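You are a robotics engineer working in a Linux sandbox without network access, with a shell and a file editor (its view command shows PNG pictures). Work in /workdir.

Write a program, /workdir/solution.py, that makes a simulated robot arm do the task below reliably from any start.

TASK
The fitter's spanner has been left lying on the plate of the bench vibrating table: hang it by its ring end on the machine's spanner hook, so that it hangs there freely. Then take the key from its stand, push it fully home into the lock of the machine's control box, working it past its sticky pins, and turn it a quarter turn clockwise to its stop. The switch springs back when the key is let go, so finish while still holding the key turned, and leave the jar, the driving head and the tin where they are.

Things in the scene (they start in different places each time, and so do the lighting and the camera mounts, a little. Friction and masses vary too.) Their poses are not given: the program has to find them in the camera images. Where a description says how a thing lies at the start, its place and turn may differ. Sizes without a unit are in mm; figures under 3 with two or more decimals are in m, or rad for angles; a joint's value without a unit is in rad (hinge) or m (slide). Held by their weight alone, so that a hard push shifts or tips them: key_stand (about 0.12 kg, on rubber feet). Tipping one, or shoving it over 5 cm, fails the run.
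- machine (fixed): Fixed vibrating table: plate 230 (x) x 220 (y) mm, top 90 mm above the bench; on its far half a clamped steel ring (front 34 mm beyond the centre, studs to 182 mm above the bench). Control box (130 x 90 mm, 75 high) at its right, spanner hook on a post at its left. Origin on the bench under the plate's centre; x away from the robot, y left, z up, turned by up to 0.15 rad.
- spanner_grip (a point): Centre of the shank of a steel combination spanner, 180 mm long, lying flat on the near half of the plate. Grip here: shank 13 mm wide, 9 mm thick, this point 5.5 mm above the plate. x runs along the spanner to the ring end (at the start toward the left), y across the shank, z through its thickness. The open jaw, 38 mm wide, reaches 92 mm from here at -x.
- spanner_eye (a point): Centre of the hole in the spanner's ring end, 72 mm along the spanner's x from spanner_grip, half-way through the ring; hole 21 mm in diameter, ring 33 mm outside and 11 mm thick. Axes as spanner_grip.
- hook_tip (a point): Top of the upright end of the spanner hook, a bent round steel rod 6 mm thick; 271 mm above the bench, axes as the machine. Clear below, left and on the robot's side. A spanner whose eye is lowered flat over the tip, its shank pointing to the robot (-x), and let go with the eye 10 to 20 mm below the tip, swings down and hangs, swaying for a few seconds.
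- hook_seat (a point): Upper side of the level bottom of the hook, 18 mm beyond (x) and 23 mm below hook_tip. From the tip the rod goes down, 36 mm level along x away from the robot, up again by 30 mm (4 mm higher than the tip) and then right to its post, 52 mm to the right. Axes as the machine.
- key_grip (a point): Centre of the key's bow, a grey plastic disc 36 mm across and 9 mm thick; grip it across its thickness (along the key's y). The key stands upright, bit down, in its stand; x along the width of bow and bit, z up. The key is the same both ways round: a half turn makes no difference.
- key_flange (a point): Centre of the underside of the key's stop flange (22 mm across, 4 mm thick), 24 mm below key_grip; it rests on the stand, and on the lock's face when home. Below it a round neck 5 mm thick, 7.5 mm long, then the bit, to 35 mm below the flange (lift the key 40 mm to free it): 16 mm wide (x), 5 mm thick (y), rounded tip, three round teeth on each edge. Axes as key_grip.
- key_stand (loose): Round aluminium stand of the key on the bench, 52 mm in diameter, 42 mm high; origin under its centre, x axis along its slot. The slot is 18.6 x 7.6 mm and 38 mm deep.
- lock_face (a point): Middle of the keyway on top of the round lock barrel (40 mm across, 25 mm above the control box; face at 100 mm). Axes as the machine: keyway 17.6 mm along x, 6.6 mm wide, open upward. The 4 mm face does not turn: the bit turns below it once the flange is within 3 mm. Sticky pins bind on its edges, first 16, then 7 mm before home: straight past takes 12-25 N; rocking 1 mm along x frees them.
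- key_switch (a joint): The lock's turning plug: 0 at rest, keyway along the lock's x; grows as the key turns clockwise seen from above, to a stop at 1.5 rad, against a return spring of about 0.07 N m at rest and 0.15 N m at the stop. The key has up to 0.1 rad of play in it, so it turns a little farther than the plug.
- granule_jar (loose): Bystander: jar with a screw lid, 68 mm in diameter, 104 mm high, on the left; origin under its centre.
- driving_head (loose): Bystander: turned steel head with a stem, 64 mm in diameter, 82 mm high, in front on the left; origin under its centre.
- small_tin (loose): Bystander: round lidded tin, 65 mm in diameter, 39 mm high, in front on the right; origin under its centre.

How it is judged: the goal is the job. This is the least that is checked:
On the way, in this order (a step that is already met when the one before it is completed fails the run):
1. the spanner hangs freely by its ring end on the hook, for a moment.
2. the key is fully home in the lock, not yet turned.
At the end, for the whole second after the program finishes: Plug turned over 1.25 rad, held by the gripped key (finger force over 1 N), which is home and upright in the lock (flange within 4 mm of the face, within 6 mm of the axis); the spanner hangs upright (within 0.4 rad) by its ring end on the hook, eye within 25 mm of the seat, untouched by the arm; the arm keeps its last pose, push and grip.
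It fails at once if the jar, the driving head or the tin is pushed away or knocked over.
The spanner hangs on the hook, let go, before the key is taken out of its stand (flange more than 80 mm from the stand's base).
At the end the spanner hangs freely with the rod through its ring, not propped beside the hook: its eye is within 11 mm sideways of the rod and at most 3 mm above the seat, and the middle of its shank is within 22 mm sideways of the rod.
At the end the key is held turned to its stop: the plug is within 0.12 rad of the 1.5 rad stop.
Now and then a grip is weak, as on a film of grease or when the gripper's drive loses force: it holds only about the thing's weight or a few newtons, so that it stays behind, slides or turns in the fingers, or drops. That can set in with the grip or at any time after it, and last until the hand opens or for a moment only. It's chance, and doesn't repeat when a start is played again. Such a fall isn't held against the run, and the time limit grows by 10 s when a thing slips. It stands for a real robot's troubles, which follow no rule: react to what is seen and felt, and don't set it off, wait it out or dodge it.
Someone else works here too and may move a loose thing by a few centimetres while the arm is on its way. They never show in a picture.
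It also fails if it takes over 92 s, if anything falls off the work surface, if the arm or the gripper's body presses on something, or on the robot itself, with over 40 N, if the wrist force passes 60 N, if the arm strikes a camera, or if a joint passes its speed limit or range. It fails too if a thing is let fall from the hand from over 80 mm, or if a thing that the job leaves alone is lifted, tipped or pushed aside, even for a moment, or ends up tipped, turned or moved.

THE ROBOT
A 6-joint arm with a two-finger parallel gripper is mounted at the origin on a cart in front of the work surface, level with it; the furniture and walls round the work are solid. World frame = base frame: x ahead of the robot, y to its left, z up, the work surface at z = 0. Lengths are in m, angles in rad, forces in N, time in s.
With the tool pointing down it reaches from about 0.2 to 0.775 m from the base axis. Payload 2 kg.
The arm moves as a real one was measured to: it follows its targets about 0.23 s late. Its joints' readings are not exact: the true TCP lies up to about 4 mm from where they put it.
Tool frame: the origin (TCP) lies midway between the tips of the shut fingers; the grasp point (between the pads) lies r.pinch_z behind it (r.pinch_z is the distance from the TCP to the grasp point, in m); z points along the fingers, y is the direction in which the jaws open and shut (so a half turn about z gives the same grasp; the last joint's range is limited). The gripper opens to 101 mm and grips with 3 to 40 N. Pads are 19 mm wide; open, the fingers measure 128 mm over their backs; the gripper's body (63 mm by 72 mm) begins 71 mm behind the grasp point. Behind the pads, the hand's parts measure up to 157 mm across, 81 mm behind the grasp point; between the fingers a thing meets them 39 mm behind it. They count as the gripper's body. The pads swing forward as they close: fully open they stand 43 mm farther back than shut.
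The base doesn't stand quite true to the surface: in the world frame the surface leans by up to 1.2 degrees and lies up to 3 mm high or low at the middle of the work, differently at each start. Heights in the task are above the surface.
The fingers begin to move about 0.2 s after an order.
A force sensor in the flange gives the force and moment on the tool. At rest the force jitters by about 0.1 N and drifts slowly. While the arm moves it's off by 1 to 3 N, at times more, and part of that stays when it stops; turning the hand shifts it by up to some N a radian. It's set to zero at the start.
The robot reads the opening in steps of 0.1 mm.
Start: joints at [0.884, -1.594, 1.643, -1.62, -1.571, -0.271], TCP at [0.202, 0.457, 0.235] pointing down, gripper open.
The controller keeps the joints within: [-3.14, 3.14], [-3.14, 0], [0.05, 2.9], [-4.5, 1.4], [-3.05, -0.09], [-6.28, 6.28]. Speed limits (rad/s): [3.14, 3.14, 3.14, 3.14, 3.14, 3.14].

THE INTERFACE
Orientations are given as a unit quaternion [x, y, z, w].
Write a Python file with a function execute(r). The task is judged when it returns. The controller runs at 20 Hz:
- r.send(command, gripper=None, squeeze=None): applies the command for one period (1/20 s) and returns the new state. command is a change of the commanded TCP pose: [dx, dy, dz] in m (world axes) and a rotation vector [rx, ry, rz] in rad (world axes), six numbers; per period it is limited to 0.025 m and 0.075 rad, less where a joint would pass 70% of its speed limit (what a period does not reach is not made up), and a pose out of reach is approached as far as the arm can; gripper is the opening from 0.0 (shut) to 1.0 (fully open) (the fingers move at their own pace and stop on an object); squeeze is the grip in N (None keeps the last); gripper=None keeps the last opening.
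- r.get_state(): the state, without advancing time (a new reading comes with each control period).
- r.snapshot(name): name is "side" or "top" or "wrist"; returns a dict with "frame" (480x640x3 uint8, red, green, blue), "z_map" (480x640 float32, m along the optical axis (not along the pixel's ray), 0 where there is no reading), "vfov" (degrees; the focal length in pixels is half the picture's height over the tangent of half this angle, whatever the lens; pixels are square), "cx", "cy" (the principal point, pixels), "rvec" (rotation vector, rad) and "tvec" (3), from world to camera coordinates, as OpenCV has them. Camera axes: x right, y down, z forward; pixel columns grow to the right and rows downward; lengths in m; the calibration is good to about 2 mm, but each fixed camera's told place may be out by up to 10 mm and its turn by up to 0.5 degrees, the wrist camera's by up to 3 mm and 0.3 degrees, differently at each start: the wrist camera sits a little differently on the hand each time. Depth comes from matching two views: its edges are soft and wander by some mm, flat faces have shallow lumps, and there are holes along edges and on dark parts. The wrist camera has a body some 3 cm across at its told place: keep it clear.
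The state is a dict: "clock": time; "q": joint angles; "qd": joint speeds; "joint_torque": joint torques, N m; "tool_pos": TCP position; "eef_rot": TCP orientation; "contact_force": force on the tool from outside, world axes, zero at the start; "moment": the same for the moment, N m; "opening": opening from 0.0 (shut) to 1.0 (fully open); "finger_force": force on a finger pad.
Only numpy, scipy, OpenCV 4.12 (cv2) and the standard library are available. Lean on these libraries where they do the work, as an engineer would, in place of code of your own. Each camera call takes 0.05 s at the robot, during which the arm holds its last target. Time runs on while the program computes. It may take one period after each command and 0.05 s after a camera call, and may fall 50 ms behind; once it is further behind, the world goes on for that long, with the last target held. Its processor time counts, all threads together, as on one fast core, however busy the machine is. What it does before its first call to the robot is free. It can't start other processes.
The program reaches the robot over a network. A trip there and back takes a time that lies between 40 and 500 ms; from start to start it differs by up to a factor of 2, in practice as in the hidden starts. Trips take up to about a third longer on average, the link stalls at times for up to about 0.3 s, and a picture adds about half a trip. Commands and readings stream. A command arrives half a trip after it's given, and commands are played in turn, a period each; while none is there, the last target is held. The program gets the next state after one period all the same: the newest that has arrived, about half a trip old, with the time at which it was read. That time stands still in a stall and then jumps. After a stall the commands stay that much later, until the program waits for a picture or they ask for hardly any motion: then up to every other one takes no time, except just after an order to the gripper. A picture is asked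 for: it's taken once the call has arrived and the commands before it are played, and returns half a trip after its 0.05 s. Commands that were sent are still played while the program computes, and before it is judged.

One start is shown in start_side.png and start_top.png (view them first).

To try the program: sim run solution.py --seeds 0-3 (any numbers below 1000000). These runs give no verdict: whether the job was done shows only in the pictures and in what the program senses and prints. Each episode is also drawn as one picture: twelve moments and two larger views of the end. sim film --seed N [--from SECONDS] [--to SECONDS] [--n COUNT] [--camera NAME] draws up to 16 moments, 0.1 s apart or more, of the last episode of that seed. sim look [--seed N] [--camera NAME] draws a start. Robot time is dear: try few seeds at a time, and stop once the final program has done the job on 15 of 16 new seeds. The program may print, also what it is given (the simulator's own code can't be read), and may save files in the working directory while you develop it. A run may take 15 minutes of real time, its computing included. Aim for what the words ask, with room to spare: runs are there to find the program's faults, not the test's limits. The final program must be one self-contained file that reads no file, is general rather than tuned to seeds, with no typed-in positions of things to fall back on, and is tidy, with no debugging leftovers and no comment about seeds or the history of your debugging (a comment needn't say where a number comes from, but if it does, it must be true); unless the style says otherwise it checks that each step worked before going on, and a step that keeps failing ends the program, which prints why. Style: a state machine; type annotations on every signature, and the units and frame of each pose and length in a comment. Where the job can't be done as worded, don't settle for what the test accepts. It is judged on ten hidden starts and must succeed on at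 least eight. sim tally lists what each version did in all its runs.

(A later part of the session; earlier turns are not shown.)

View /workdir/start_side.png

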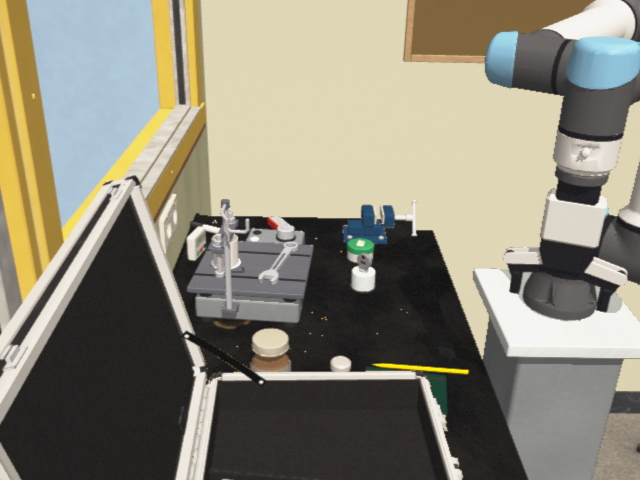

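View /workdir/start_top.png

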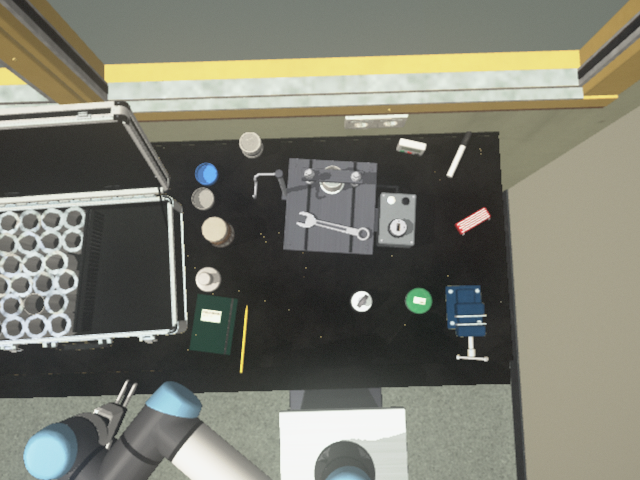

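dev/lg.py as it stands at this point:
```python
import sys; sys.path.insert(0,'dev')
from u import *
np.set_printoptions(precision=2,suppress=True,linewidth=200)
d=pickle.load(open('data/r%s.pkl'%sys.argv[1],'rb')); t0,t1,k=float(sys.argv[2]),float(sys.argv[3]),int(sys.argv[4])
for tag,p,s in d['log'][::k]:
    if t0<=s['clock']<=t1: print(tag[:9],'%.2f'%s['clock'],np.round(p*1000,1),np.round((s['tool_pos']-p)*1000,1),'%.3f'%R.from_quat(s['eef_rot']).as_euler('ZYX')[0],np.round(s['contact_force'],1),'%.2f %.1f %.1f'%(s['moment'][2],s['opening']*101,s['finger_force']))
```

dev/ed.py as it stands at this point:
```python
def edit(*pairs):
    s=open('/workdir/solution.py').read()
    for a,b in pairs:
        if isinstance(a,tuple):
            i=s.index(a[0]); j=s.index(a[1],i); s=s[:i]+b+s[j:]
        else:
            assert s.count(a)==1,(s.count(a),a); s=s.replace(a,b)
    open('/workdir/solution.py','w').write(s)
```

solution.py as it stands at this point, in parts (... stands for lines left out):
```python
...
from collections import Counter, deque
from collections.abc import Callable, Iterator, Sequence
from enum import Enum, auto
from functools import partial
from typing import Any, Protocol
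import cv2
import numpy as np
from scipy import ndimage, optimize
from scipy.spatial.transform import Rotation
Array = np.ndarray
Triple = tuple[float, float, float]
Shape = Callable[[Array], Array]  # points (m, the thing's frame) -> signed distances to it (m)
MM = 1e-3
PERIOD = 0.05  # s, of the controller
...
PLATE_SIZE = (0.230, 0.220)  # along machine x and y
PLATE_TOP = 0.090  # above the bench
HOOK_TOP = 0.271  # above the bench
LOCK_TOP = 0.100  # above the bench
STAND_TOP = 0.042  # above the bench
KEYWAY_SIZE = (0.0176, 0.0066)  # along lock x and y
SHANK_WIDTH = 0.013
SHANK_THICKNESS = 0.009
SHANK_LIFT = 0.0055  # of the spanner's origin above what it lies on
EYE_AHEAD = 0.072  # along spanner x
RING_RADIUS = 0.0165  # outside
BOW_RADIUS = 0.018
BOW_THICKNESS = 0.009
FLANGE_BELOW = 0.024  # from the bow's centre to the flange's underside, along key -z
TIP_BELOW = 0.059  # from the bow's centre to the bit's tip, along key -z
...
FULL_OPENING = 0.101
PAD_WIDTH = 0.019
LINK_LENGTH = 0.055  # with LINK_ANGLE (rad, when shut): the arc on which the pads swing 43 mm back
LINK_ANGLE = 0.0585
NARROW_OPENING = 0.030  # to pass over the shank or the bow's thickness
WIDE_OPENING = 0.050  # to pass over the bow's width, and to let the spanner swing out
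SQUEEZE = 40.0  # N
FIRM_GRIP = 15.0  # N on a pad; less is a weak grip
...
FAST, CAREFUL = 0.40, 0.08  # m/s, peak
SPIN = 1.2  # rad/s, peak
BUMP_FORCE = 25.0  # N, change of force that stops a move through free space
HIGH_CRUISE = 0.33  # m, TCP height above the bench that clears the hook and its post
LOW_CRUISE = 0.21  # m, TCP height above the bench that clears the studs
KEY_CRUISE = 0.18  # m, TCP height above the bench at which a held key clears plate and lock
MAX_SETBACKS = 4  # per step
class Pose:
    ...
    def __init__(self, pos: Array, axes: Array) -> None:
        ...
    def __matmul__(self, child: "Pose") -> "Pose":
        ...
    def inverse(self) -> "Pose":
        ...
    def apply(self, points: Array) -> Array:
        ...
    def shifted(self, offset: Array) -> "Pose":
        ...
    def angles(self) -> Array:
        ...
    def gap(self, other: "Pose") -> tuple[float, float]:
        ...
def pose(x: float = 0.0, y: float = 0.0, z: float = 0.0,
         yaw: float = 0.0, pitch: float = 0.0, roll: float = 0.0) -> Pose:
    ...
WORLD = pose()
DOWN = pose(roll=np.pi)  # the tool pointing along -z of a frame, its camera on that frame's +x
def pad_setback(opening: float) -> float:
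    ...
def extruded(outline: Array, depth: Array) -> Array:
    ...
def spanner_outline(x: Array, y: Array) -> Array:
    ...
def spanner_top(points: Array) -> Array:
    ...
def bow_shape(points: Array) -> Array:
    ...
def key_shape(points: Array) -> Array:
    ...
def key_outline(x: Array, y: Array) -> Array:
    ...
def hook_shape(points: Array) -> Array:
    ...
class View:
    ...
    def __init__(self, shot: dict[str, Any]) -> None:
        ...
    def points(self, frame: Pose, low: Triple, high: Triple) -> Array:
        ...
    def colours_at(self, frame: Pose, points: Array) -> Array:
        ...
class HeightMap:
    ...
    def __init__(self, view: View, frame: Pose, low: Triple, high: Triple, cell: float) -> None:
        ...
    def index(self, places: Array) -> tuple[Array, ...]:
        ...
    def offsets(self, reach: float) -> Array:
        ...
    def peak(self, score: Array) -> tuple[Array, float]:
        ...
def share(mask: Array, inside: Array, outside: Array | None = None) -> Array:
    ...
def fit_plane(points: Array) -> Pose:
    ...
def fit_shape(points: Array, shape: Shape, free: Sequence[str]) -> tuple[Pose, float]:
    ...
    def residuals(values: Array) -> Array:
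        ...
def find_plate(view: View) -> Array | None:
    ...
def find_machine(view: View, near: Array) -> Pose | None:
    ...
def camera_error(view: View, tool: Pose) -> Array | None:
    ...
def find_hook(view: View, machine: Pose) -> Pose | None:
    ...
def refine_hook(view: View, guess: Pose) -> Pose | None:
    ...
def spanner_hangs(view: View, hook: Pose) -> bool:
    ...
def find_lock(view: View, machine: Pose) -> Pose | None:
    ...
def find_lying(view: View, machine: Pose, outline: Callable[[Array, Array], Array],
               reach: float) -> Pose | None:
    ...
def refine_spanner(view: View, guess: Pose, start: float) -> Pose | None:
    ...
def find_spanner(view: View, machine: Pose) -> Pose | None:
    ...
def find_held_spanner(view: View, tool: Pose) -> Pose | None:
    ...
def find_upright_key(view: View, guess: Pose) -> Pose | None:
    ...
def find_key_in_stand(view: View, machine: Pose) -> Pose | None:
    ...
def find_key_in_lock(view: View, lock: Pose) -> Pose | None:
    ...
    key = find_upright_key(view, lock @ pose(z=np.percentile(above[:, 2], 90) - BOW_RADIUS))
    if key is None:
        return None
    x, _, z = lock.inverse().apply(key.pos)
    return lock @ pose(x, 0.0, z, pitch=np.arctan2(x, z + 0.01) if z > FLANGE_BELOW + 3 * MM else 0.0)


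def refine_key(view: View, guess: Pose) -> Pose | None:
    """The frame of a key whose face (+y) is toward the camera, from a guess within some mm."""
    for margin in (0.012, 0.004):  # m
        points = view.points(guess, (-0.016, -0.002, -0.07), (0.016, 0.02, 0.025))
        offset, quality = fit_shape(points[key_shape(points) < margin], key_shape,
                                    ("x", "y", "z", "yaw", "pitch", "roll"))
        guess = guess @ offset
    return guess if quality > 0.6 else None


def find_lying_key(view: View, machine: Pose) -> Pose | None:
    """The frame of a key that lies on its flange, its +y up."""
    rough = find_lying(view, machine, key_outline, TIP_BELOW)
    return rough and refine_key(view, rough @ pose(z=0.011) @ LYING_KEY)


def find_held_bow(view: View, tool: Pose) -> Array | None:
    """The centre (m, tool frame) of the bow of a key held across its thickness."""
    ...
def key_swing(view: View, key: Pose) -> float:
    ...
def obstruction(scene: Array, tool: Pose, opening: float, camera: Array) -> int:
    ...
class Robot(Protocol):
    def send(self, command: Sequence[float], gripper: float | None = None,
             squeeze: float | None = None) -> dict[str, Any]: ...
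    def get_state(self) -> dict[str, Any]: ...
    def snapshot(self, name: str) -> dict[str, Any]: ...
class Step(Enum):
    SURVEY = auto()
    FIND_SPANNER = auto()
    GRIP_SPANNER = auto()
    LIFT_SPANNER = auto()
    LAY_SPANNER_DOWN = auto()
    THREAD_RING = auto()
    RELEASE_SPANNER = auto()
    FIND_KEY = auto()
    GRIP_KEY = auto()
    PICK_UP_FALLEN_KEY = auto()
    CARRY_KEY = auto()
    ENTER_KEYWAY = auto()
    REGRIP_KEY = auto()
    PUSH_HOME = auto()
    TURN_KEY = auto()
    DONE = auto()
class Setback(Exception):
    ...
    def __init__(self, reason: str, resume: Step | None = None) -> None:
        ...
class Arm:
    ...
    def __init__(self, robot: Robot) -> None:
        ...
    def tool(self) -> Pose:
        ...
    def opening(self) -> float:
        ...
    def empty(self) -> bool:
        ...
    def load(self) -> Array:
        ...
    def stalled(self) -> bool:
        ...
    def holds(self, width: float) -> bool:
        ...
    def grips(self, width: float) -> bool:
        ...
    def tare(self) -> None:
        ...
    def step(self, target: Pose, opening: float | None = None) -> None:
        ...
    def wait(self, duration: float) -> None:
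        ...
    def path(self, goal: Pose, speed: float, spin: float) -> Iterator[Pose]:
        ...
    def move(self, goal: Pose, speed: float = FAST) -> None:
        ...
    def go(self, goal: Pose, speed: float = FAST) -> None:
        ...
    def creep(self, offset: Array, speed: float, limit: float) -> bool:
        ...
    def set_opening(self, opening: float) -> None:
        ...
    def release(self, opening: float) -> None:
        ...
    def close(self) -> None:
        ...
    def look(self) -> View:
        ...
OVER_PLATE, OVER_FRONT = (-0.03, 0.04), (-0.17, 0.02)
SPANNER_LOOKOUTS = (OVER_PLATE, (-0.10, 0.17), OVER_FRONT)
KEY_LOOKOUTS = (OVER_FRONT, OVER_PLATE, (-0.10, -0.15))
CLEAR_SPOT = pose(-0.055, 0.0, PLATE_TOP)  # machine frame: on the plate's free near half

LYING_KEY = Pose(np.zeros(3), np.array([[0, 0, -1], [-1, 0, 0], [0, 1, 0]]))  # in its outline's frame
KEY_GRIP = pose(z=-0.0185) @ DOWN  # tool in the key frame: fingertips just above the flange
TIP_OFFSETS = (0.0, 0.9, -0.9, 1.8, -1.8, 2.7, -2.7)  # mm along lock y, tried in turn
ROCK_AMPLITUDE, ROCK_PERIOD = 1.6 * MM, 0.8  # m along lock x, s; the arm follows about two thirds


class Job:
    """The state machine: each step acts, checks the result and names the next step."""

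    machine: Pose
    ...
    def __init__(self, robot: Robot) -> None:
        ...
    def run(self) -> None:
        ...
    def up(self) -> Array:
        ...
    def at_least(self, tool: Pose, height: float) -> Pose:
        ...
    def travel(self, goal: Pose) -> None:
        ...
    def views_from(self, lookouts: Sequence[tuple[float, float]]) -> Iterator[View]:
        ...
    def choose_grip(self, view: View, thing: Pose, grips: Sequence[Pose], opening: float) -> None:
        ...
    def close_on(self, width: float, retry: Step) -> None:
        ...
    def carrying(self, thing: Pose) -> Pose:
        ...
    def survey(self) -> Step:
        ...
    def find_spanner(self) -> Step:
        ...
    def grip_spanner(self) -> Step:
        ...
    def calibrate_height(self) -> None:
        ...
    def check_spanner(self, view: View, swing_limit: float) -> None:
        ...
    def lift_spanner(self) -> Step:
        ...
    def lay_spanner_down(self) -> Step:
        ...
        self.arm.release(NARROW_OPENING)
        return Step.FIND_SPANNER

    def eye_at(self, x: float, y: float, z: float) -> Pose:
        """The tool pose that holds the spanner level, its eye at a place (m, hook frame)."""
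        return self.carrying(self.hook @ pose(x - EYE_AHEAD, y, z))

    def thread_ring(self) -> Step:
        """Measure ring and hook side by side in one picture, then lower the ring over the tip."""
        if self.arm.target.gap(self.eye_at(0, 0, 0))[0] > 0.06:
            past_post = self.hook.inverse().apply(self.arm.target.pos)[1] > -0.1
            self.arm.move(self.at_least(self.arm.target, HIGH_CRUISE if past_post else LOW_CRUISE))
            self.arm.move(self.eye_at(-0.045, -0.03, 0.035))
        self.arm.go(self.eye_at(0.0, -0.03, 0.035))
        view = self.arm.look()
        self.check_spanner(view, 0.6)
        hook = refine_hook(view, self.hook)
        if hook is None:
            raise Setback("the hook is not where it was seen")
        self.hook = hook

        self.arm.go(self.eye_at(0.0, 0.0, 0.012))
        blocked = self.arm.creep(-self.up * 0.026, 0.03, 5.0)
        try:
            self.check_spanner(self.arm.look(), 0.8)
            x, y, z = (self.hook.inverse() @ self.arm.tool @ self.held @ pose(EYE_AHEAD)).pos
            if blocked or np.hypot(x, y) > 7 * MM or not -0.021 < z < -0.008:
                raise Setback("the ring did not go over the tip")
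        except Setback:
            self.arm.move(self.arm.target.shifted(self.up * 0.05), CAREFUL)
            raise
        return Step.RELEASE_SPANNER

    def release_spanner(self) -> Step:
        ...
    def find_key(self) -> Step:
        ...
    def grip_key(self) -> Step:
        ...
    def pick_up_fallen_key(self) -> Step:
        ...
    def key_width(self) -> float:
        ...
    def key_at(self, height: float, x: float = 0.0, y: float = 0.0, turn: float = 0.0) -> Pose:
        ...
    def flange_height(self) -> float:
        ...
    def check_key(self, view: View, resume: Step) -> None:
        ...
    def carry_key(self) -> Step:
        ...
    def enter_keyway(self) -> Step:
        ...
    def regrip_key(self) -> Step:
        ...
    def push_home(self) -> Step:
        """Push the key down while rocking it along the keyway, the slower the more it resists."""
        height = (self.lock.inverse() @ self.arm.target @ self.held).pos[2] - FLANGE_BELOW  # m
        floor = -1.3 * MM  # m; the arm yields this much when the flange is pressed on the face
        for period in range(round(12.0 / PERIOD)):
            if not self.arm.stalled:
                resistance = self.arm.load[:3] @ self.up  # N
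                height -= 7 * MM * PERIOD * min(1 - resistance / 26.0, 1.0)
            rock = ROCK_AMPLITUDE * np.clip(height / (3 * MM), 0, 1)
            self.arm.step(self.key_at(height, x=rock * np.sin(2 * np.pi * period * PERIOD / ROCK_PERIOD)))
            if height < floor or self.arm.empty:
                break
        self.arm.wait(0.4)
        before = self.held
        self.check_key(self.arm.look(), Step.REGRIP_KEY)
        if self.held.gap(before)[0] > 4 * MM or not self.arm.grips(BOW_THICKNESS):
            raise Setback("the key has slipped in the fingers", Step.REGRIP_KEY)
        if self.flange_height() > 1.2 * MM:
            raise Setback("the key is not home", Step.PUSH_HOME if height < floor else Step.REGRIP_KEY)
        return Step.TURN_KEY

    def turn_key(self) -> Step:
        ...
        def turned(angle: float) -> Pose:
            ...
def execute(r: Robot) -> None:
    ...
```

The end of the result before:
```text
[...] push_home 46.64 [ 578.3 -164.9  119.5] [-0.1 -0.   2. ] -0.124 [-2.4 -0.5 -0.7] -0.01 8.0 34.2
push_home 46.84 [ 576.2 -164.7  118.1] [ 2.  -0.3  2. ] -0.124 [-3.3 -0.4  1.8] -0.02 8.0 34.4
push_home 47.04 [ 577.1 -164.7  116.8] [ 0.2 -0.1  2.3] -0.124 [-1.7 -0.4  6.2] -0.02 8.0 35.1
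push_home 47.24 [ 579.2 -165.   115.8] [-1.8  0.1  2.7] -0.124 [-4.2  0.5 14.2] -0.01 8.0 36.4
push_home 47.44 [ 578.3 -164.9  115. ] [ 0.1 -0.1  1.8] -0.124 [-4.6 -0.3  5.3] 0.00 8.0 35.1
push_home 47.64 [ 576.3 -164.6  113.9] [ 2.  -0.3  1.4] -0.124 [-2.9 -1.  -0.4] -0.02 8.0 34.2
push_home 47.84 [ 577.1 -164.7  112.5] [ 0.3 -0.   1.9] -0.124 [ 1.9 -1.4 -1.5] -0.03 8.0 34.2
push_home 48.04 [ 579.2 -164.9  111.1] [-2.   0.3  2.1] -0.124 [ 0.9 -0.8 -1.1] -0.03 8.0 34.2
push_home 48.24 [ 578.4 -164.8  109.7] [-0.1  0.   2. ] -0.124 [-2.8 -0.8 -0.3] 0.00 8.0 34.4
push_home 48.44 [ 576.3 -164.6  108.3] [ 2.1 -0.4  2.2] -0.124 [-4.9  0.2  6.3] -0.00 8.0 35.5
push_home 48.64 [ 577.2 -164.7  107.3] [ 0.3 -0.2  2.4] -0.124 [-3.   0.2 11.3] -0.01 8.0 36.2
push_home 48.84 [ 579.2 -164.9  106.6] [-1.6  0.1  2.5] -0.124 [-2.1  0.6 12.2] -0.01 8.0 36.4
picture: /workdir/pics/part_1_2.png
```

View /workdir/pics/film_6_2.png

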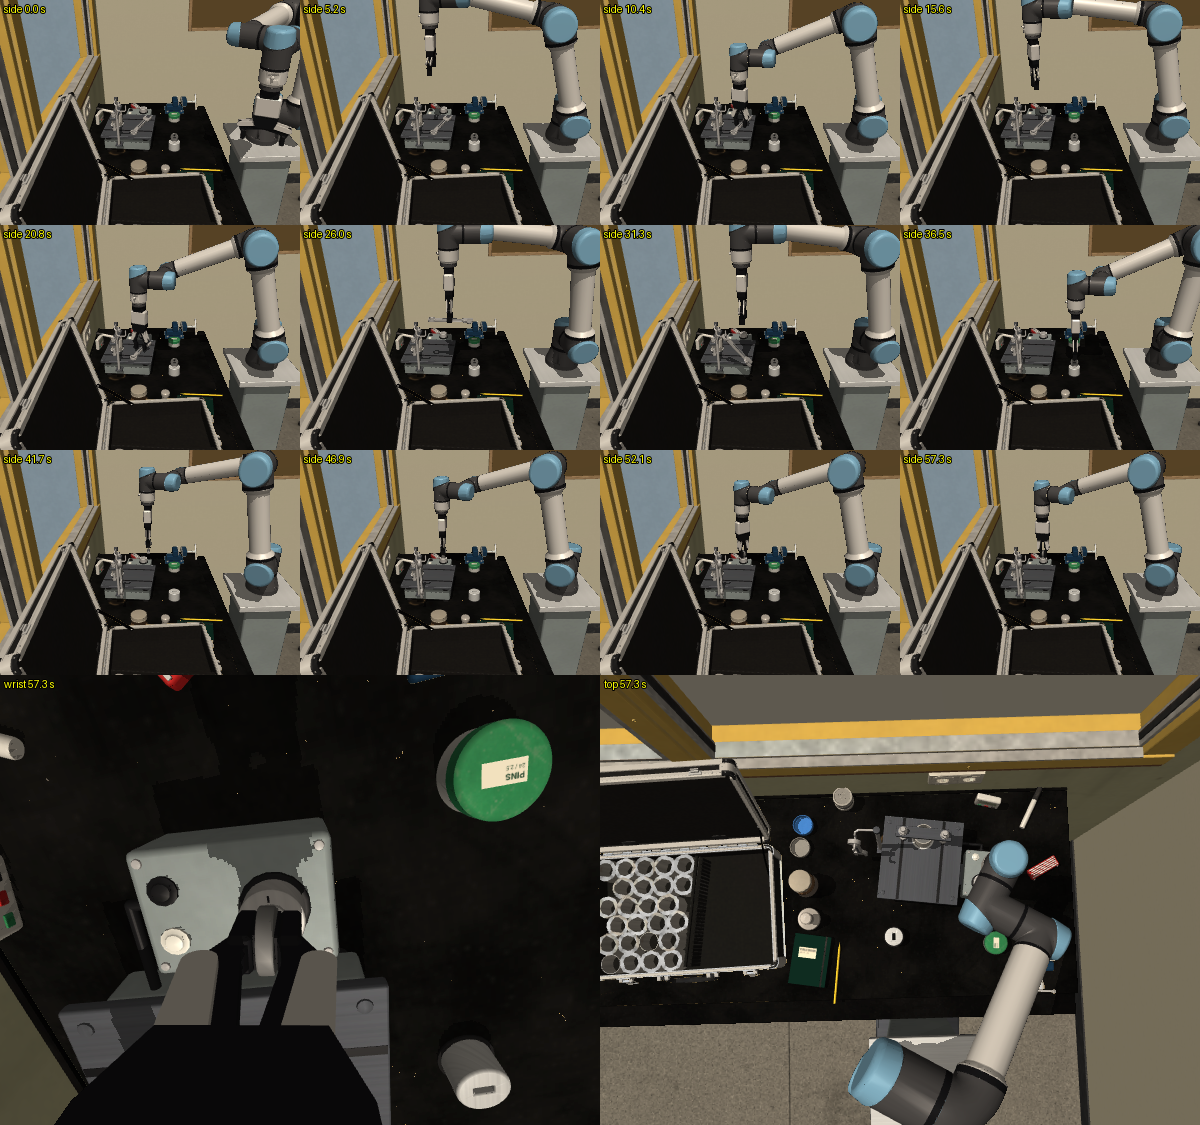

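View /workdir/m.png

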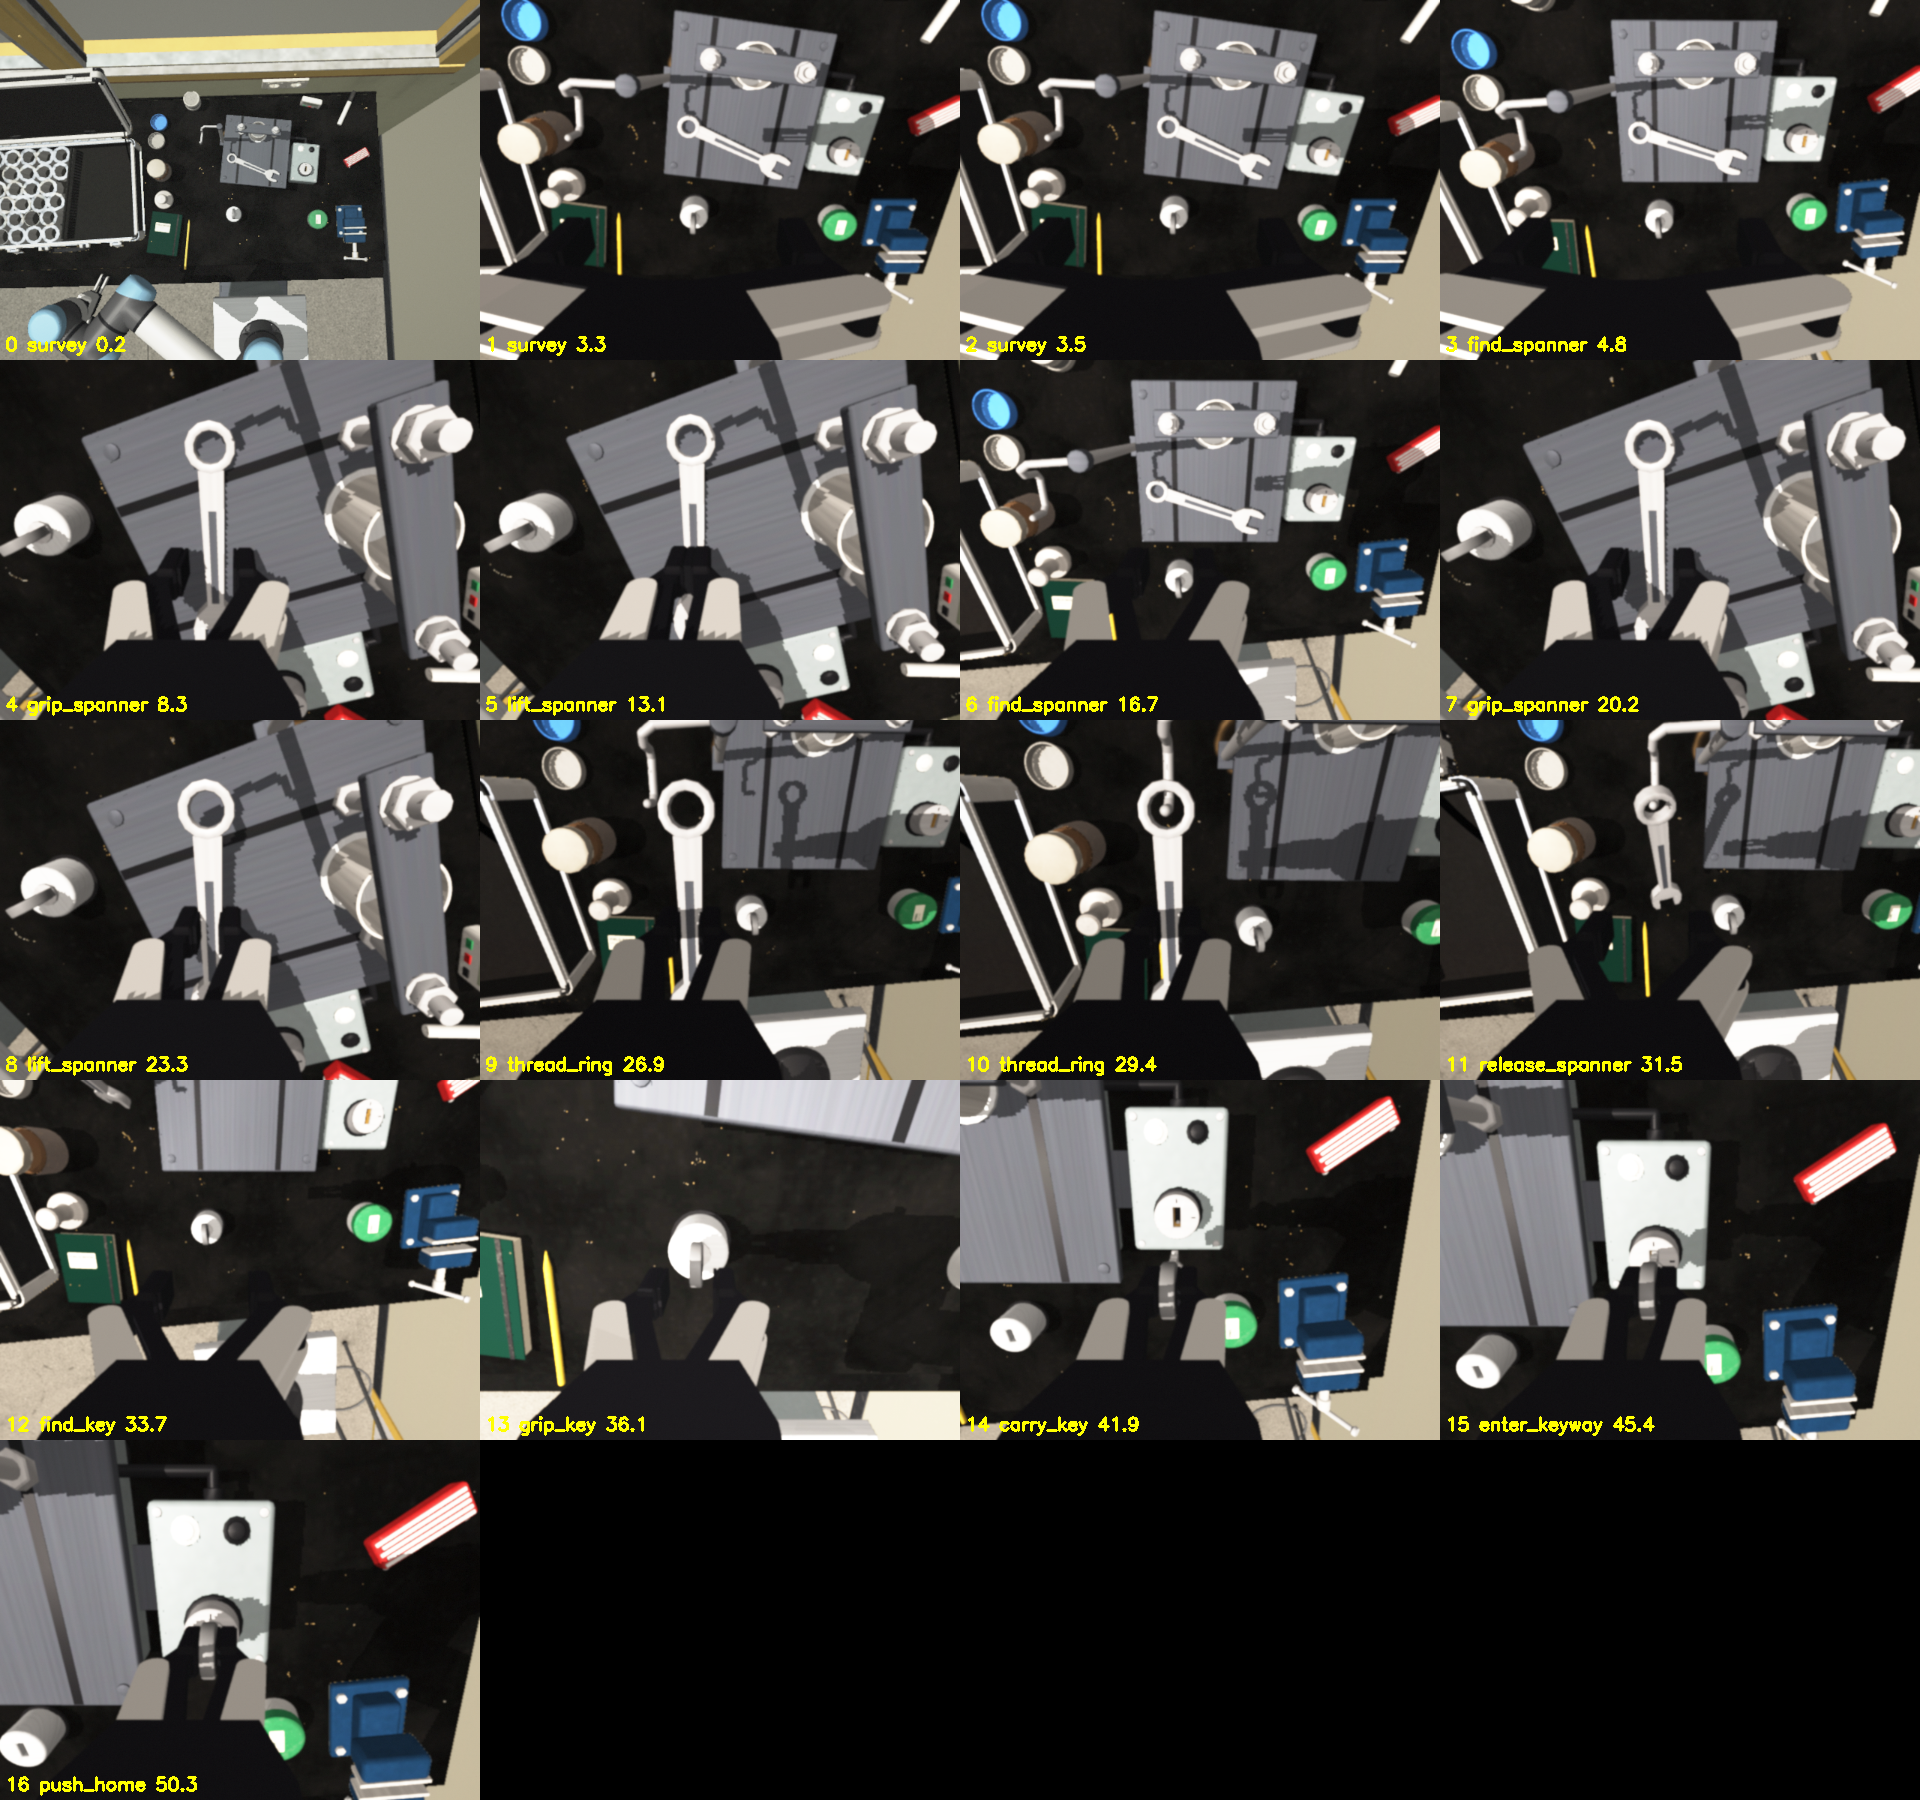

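```bash
cd /workdir; python3 dev/lg.py 17952 48.8 58 4;  python3 dev/lg.py 17952 9 13.2 3; sim film --seed 2 --from 44 --to 45.1 --n 12 --camera side; python3 -c "
import cv2
a=cv2.imread('pics/part_2_2.png'); print(a.shape)"
```

View /workdir/pics/part_2_2.png

```text
push_home 48.84 [ 579.2 -164.9  106.6] [-1.6  0.1  2.5] -0.124 [-2.1  0.6 12.2] -0.01 8.0 36.4
push_home 49.04 [ 578.4 -164.8  105.8] [ 0.1 -0.1  1.8] -0.124 [-5.7  1.3  8. ] 0.01 8.0 35.7
push_home 49.24 [ 576.9 -164.6  104.8] [ 1.4 -0.2  1.2] -0.124 [-2.4 -0.7 -2.6] 0.01 8.0 34.3
push_home 49.44 [ 577.7 -164.7  103.4] [-0.1  0.   1.8] -0.124 [ 1.7 -1.1 -2.4] -0.02 8.0 34.4
push_home 49.64 [ 577.8 -164.7  102. ] [-0.2  0.1  2. ] -0.124 [-0.2 -0.8 -0.5] -0.02 8.0 34.5
push_home 49.83 [ 577.8 -164.7  101.3] [-0.1  0.1  1.4] -0.124 [-1.1 -0.3 -0.3] -0.00 8.0 34.6
push_home 50.04 [ 577.8 -164.7  101.3] [ 0.2 -0.1  1. ] -0.124 [-3.5  0.6  9.3] 0.00 8.0 36.3
turn_key 50.49 [ 577.8 -164.7  101.3] [ 0.3 -0.1  0.9] -0.124 [-4.4  1.5 12. ] 0.00 8.0 36.6
turn_key 50.69 [ 577.8 -164.7  101.3] [ 0.4 -0.1  0.9] -0.130 [-4.   1.3 11.5] 0.01 8.0 36.6
turn_key 50.88 [ 577.8 -164.7  101.3] [0.4 0.  0.9] -0.156 [-3.9  1.7 11.5] 0.04 8.0 36.6
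turn_key 51.09 [ 577.8 -164.8  101.3] [0.5 0.3 0.9] -0.219 [-3.7  4.3 11.9] 0.07 8.0 36.7
turn_key 51.29 [ 577.7 -164.8  101.3] [0.5 0.5 0.9] -0.336 [-4.   4.4 12.9] 0.12 8.0 36.8
turn_key 51.49 [ 577.7 -164.9  101.3] [0.5 0.5 0.9] -0.486 [-4.8  4.7 12.9] 0.14 8.0 36.8
turn_key 51.69 [ 577.6 -164.9  101.3] [0.6 0.5 0.9] -0.644 [-4.1  4.5 13.2] 0.13 8.0 36.8
turn_key 51.89 [ 577.6 -165.   101.3] [0.6 0.5 1. ] -0.804 [-3.9  6.1 13.5] 0.15 8.0 36.8
turn_key 52.09 [ 577.5 -165.   101.3] [0.6 0.5 0.9] -0.964 [-2.3  5.4 13.1] 0.16 8.0 36.8
turn_key 52.29 [ 577.5 -165.   101.3] [0.7 0.5 1. ] -1.124 [-3.8  6.4 11.7] 0.16 8.0 36.8
turn_key 52.49 [ 577.4 -165.   101.3] [0.7 0.5 0.9] -1.284 [-4.   5.8 12.3] 0.17 8.0 36.7
turn_key 52.69 [ 577.4 -165.   101.3] [0.7 0.5 1. ] -1.439 [-4.1  5.8 12.5] 0.18 8.0 36.7
turn_key 52.89 [ 577.3 -165.   101.3] [0.7 0.6 1. ] -1.555 [-3.5  6.4 12.8] 0.18 8.0 36.7
turn_key 53.09 [ 577.3 -165.   101.3] [0.6 0.6 0.9] -1.624 [-2.3  6.2 11.7] 0.18 8.0 36.7
turn_key 53.29 [ 577.3 -165.   101.3] [0.6 0.6 1. ] -1.662 [-3.4  6.5 11.9] 0.19 8.0 36.7
turn_key 53.49 [ 577.3 -165.   101.3] [0.6 0.5 1. ] -1.683 [-2.8  6.5 11.7] 0.19 8.0 36.7
turn_key 53.69 [ 577.3 -165.   101.3] [0.6 0.6 1. ] -1.698 [-2.8  7.1 12.3] 0.19 8.0 36.7
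turn_key 53.89 [ 577.3 -165.   101.3] [0.7 0.6 1. ] -1.712 [-2.6  6.7 11.8] 0.19 8.0 36.7
turn_key 54.09 [ 577.3 -165.   101.3] [0.7 0.6 0.9] -1.726 [-2.9  6.5 12.1] 0.20 8.0 36.7
turn_key 54.29 [ 577.3 -165.   101.3] [0.7 0.6 1. ] -1.740 [-3.1  6.4 12. ] 0.19 8.0 36.7
turn_key 54.49 [ 577.3 -165.   101.3] [0.7 0.6 1. ] -1.754 [-2.9  6.5 11.9] 0.19 8.0 36.7
turn_key 54.69 [ 577.3 -165.   101.3] [0.7 0.6 1. ] -1.768 [-2.5  6.5 12.1] 0.19 8.0 36.6
turn_key 54.89 [ 577.3 -165.   101.3] [0.7 0.5 1. ] -1.782 [-2.9  6.6 12.1] 0.22 8.0 36.7
turn_key 55.09 [ 577.3 -165.   101.3] [0.7 0.6 1. ] -1.796 [-3.1  6.3 11.9] 0.31 8.0 36.8
turn_key 55.29 [ 577.3 -165.   101.3] [0.7 0.6 1. ] -1.810 [-3.4  6.6 12.3] 0.39 8.0 36.9
turn_key 55.49 [ 577.3 -165.   101.3] [0.7 0.6 1. ] -1.808 [-3.1  6.8 12. ] 0.35 8.0 36.8
turn_key 55.69 [ 577.3 -165.   101.3] [0.6 0.6 1. ] -1.806 [-2.9  7.  12.2] 0.34 8.0 36.8
grip_span 9.00 [590.1  12.9  89.9] [-0.2 -0.   6.2] 1.127 [-0.8 -0.1  0.2] 0.00 30.1 0.0
grip_span 9.15 [590.1  12.9  89.9] [-0.1  0.   1.9] 1.127 [ 0.4 -0.9 -0.1] -0.00 30.1 0.0
grip_span 9.30 [590.1  12.9  89.9] [-0.   0.   0.5] 1.127 [ 0.1 -0.5  0. ] -0.01 30.1 0.0
grip_span 9.45 [590.1  12.9  89.9] [-0.   0.   0.1] 1.127 [-0.2 -0.2 -0. ] -0.01 30.1 0.0
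grip_span 9.60 [590.1  13.   89.2] [-0.  -0.   0.8] 1.127 [-0.1 -0.6  0.3] -0.00 30.1 0.0
grip_span 9.75 [590.1  13.   88.5] [ 0.  -0.   1.2] 1.127 [-0.  -0.5  0.6] -0.00 30.1 0.0
grip_span 9.90 [590.1  13.   87.8] [-0.  -0.   1.4] 1.127 [-0.1 -0.3  0.3] -0.00 30.1 0.0
grip_span 10.05 [590.1  13.   87. ] [-0.  -0.   1.4] 1.127 [-0.  -0.4  0.7] -0.01 30.1 0.0
grip_span 10.20 [590.1  13.   86.3] [-0.  -0.   1.4] 1.127 [-0.2 -0.6  0.4] -0.01 30.1 0.0
grip_span 10.35 [590.1  13.   85.6] [-0.  -0.   1.4] 1.127 [-0.2 -0.3  0. ] 0.00 30.1 0.0
grip_span 10.50 [590.1  13.   84.8] [ 0.  -0.   1.5] 1.127 [-1.8 -0.3  5.2] 0.03 30.1 2.6
grip_span 10.65 [590.1  13.   87.1] [ 0.2 -0.  -0.9] 1.127 [-5.5 -0.2 14.6] 0.07 30.2 7.3
grip_span 10.80 [590.1  13.   89.4] [ 0.1 -0.  -3. ] 1.127 [-2.6 -0.3  5.4] 0.04 30.2 2.5
grip_span 10.95 [590.1  13.   89.4] [ 0.   0.  -1.7] 1.127 [ 0.2 -0.6  0.2] 0.01 30.1 0.0
grip_span 11.10 [590.1  13.   89.4] [ 0.  -0.  -0.5] 1.127 [-0.1 -0.2 -0.1] 0.00 30.1 0.0
grip_span 11.25 [590.1  13.   89.4] [ 0.  -0.  -0.1] 1.127 [-0.1 -0.1 -0.3] -0.00 30.1 0.0
grip_span 11.40 [590.1  13.   89.4] [ 0.  0. -0.] 1.127 [ 0.4 -0.3 -0. ] -0.01 30.1 0.0
grip_span 11.55 [590.1  13.   89.4] [ 0. -0. -0.] 1.127 [ 0.2 -0.2  0.1] 0.00 28.0 0.0
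grip_span 11.70 [590.1  13.   89.4] [ 0.3 -0.1  0.4] 1.127 [-0.  -0.5  3. ] 0.02 12.6 35.6
grip_span 11.84 [590.1  13.   89.4] [ 0.3 -0.1  0.4] 1.127 [ 0.  -0.4  4.2] 0.02 12.6 35.8
lift_span 12.00 [590.   12.9  95.3] [ 0.2  0.  -5.8] 1.127 [ 0.6 -0.7  1.2] 0.00 14.1 12.6
lift_span 12.15 [589.9  12.7 113.4] [ -0.    0.2 -22.9] 1.127 [ 0.3  0.1 -1.4] 0.02 14.1 11.7
lift_span 12.30 [589.9  12.7 119.4] [  0.1   0.2 -19.8] 1.127 [ 0.4 -0.5 -0.1] 0.00 10.8 0.0
lift_span 12.45 [589.9  12.7 119.4] [ 0.3  0.  -7.7] 1.127 [ 0.3 -0.3  0.3] 0.00 0.0 0.0
lift_span 12.60 [589.9  12.7 119.4] [ 0.1  0.  -2.3] 1.127 [-0.4 -0.7 -0.6] 0.00 -0.0 0.0
lift_span 12.75 [589.9  12.7 119.4] [ 0.   0.  -0.7] 1.127 [ 0.3 -0.2 -0.1] 0.00 -0.0 0.0
find_span 13.14 [589.9  12.7 119.4] [-0. -0. -0.] 1.127 [-0.  -0.3 -0.3] -0.00 -0.0 0.0
picture: /workdir/pics/part_2_2.png
(675, 1200, 3)
```

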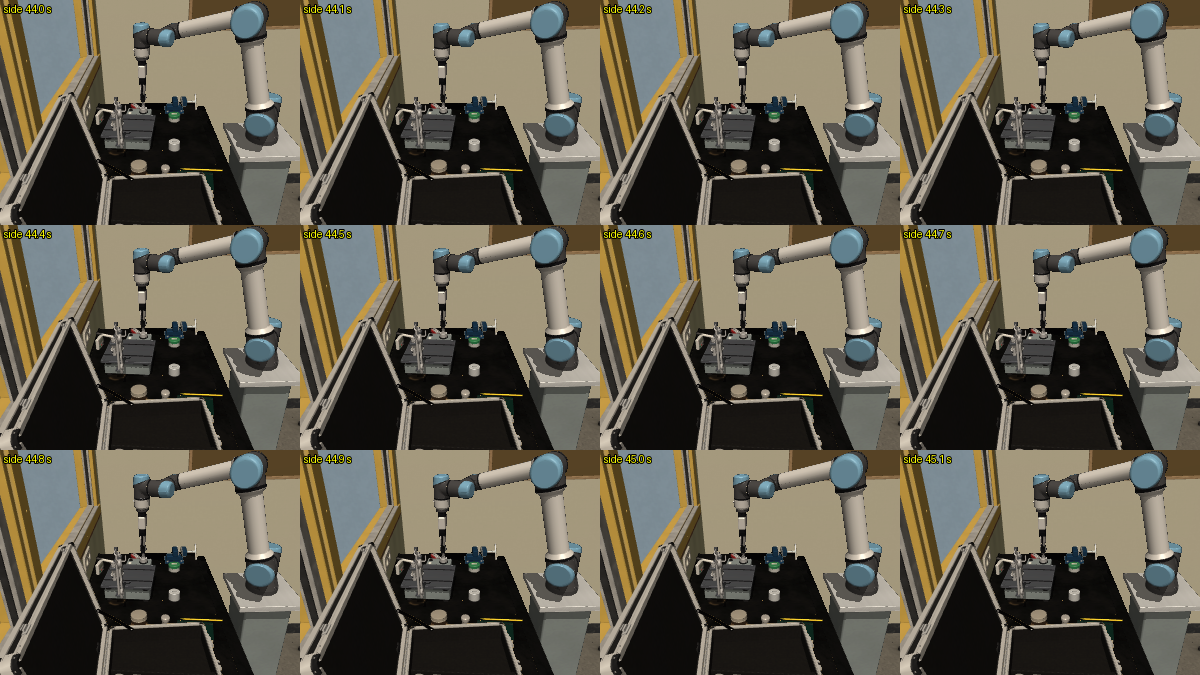

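```bash
cd /workdir; cat > /tmp/e.py <<'E'
import sys; sys.path.insert(0,'dev')
from ed import edit
edit(
(('def refine_key','def find_lying_key'),'''def refine_key(view: View, guess: Pose) -> Pose | None:
    """The frame of a key whose face (+y) is toward the camera, from a guess within some mm."""
    key = guess
    for margin in (0.012, 0.004):  # m
        points = view.points(key, (-0.016, -0.006, -0.07), (0.016, 0.02, 0.025))
        offset, quality = fit_shape(points[key_shape(points) < margin], key_shape,
                                    ("x", "y", "z", "yaw", "pitch", "roll"))
        key = key @ offset
    distance, angle = key.gap(guess)
    return key if quality > 0.6 and distance < 0.015 and angle < 0.45 else None


'''),
('ROCK_AMPLITUDE, ROCK_PERIOD = 1.6 * MM, 0.8  # m along lock x, s; the arm follows about two thirds','ROCK_AMPLITUDE, ROCK_PERIOD = 2.2 * MM, 0.8  # m along lock x, s; lag and give take about half'),
('''                resistance = self.arm.load[:3] @ self.up  # N
                height -= 7 * MM * PERIOD * min(1 - resistance / 26.0, 1.0)
''','''                resistance = self.arm.load[:3] @ self.up  # N
                allowed = min(8.0 + 2.5 * period * PERIOD, 28.0)  # N
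                height -= 7 * MM * PERIOD * np.clip(1 - resistance / allowed, -0.2, 1.0)
'''),
('round(12.0 / PERIOD)','round(14.0 / PERIOD)'),
)
E
python3 /tmp/e.py
cat > dev/mkfault.py <<'E'
import sys
name,body=sys.argv[1],sys.stdin.read()
open(f'/workdir/dev/f_{name}.py','w').write("exec(open('/workdir/dev/wrap.py').read())\nS={}\n"+body+"\ndef execute(r): run(r,hook)\n")
E
python3 dev/mkfault.py keydrop <<'E'
def hook(p,c,g,q):
    if p.tag=='carry_key':
        S['n']=S.get('n',0)+1
        if S['n']==10: g=0.2
        if S['n']==16: g=0.0
    return c,g,q
E
python3 dev/mkfault.py spdrop <<'E'
def hook(p,c,g,q):
    if p.tag=='thread_ring':
        S['n']=S.get('n',0)+1
        if S['n']==35: g=0.25
        if S['n']==41: g=0.0
    return c,g,q
E
sim run dev/f_keydrop.py --seeds 4;  sim run dev/f_spdrop.py --seeds 5
```

```text
seed 4: ran (90.21 s, 0.89 s of it while the program computed)
  peaks (forces smoothed over 0.04 s; joint_speed as a share of its limit): {'wrist_N': 13.92, 'joint_speed': 0.55}
  printed:
    31.7 s, CARRY_KEY: the key is not in the hand
    Done: the spanner hangs on the hook and the key is held at its stop.
    survey@0 find_spanner@3 grip_spanner@5 lift_spanner@12 thread_ring@13 release_spanner@19 find_key@21 grip_key@23 carry_key@29 find_key@32 pick_up_fallen_key@35 find_key@48 pick_up_fallen_key@51 carry_key@55 enter_keyway@59 regrip_key@73 push_home@79 turn_key@83
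    shift [-0.59 -0.62 -3.26]
    log 93051
seed 4 drawn, picture: /workdir/pics/film_7_4.png
1 run
seed 5: ran (71.73 s, 0.98 s of it while the program computed)
  peaks (forces smoothed over 0.04 s; joint_speed as a share of its limit): {'wrist_N': 13.54, 'joint_speed': 0.44}
  printed:
    12.2 s, LIFT_SPANNER: the spanner is not in the hand
    25.9 s, THREAD_RING: the spanner is not in the hand
    Done: the spanner hangs on the hook and the key is held at its stop.
    survey@0 find_spanner@3 grip_spanner@5 lift_spanner@11 find_spanner@12 grip_spanner@16 lift_spanner@21 thread_ring@22 find_spanner@26 grip_spanner@31 lift_spanner@35 thread_ring@37 release_spanner@42 find_key@45 grip_key@48 carry_key@53 enter_keyway@56 push_home@59 turn_key@65
    shift [-2.19 -1.13 -1.97]
    log 77366
seed 5 drawn, picture: /workdir/pics/film_8_5.png
1 run
```

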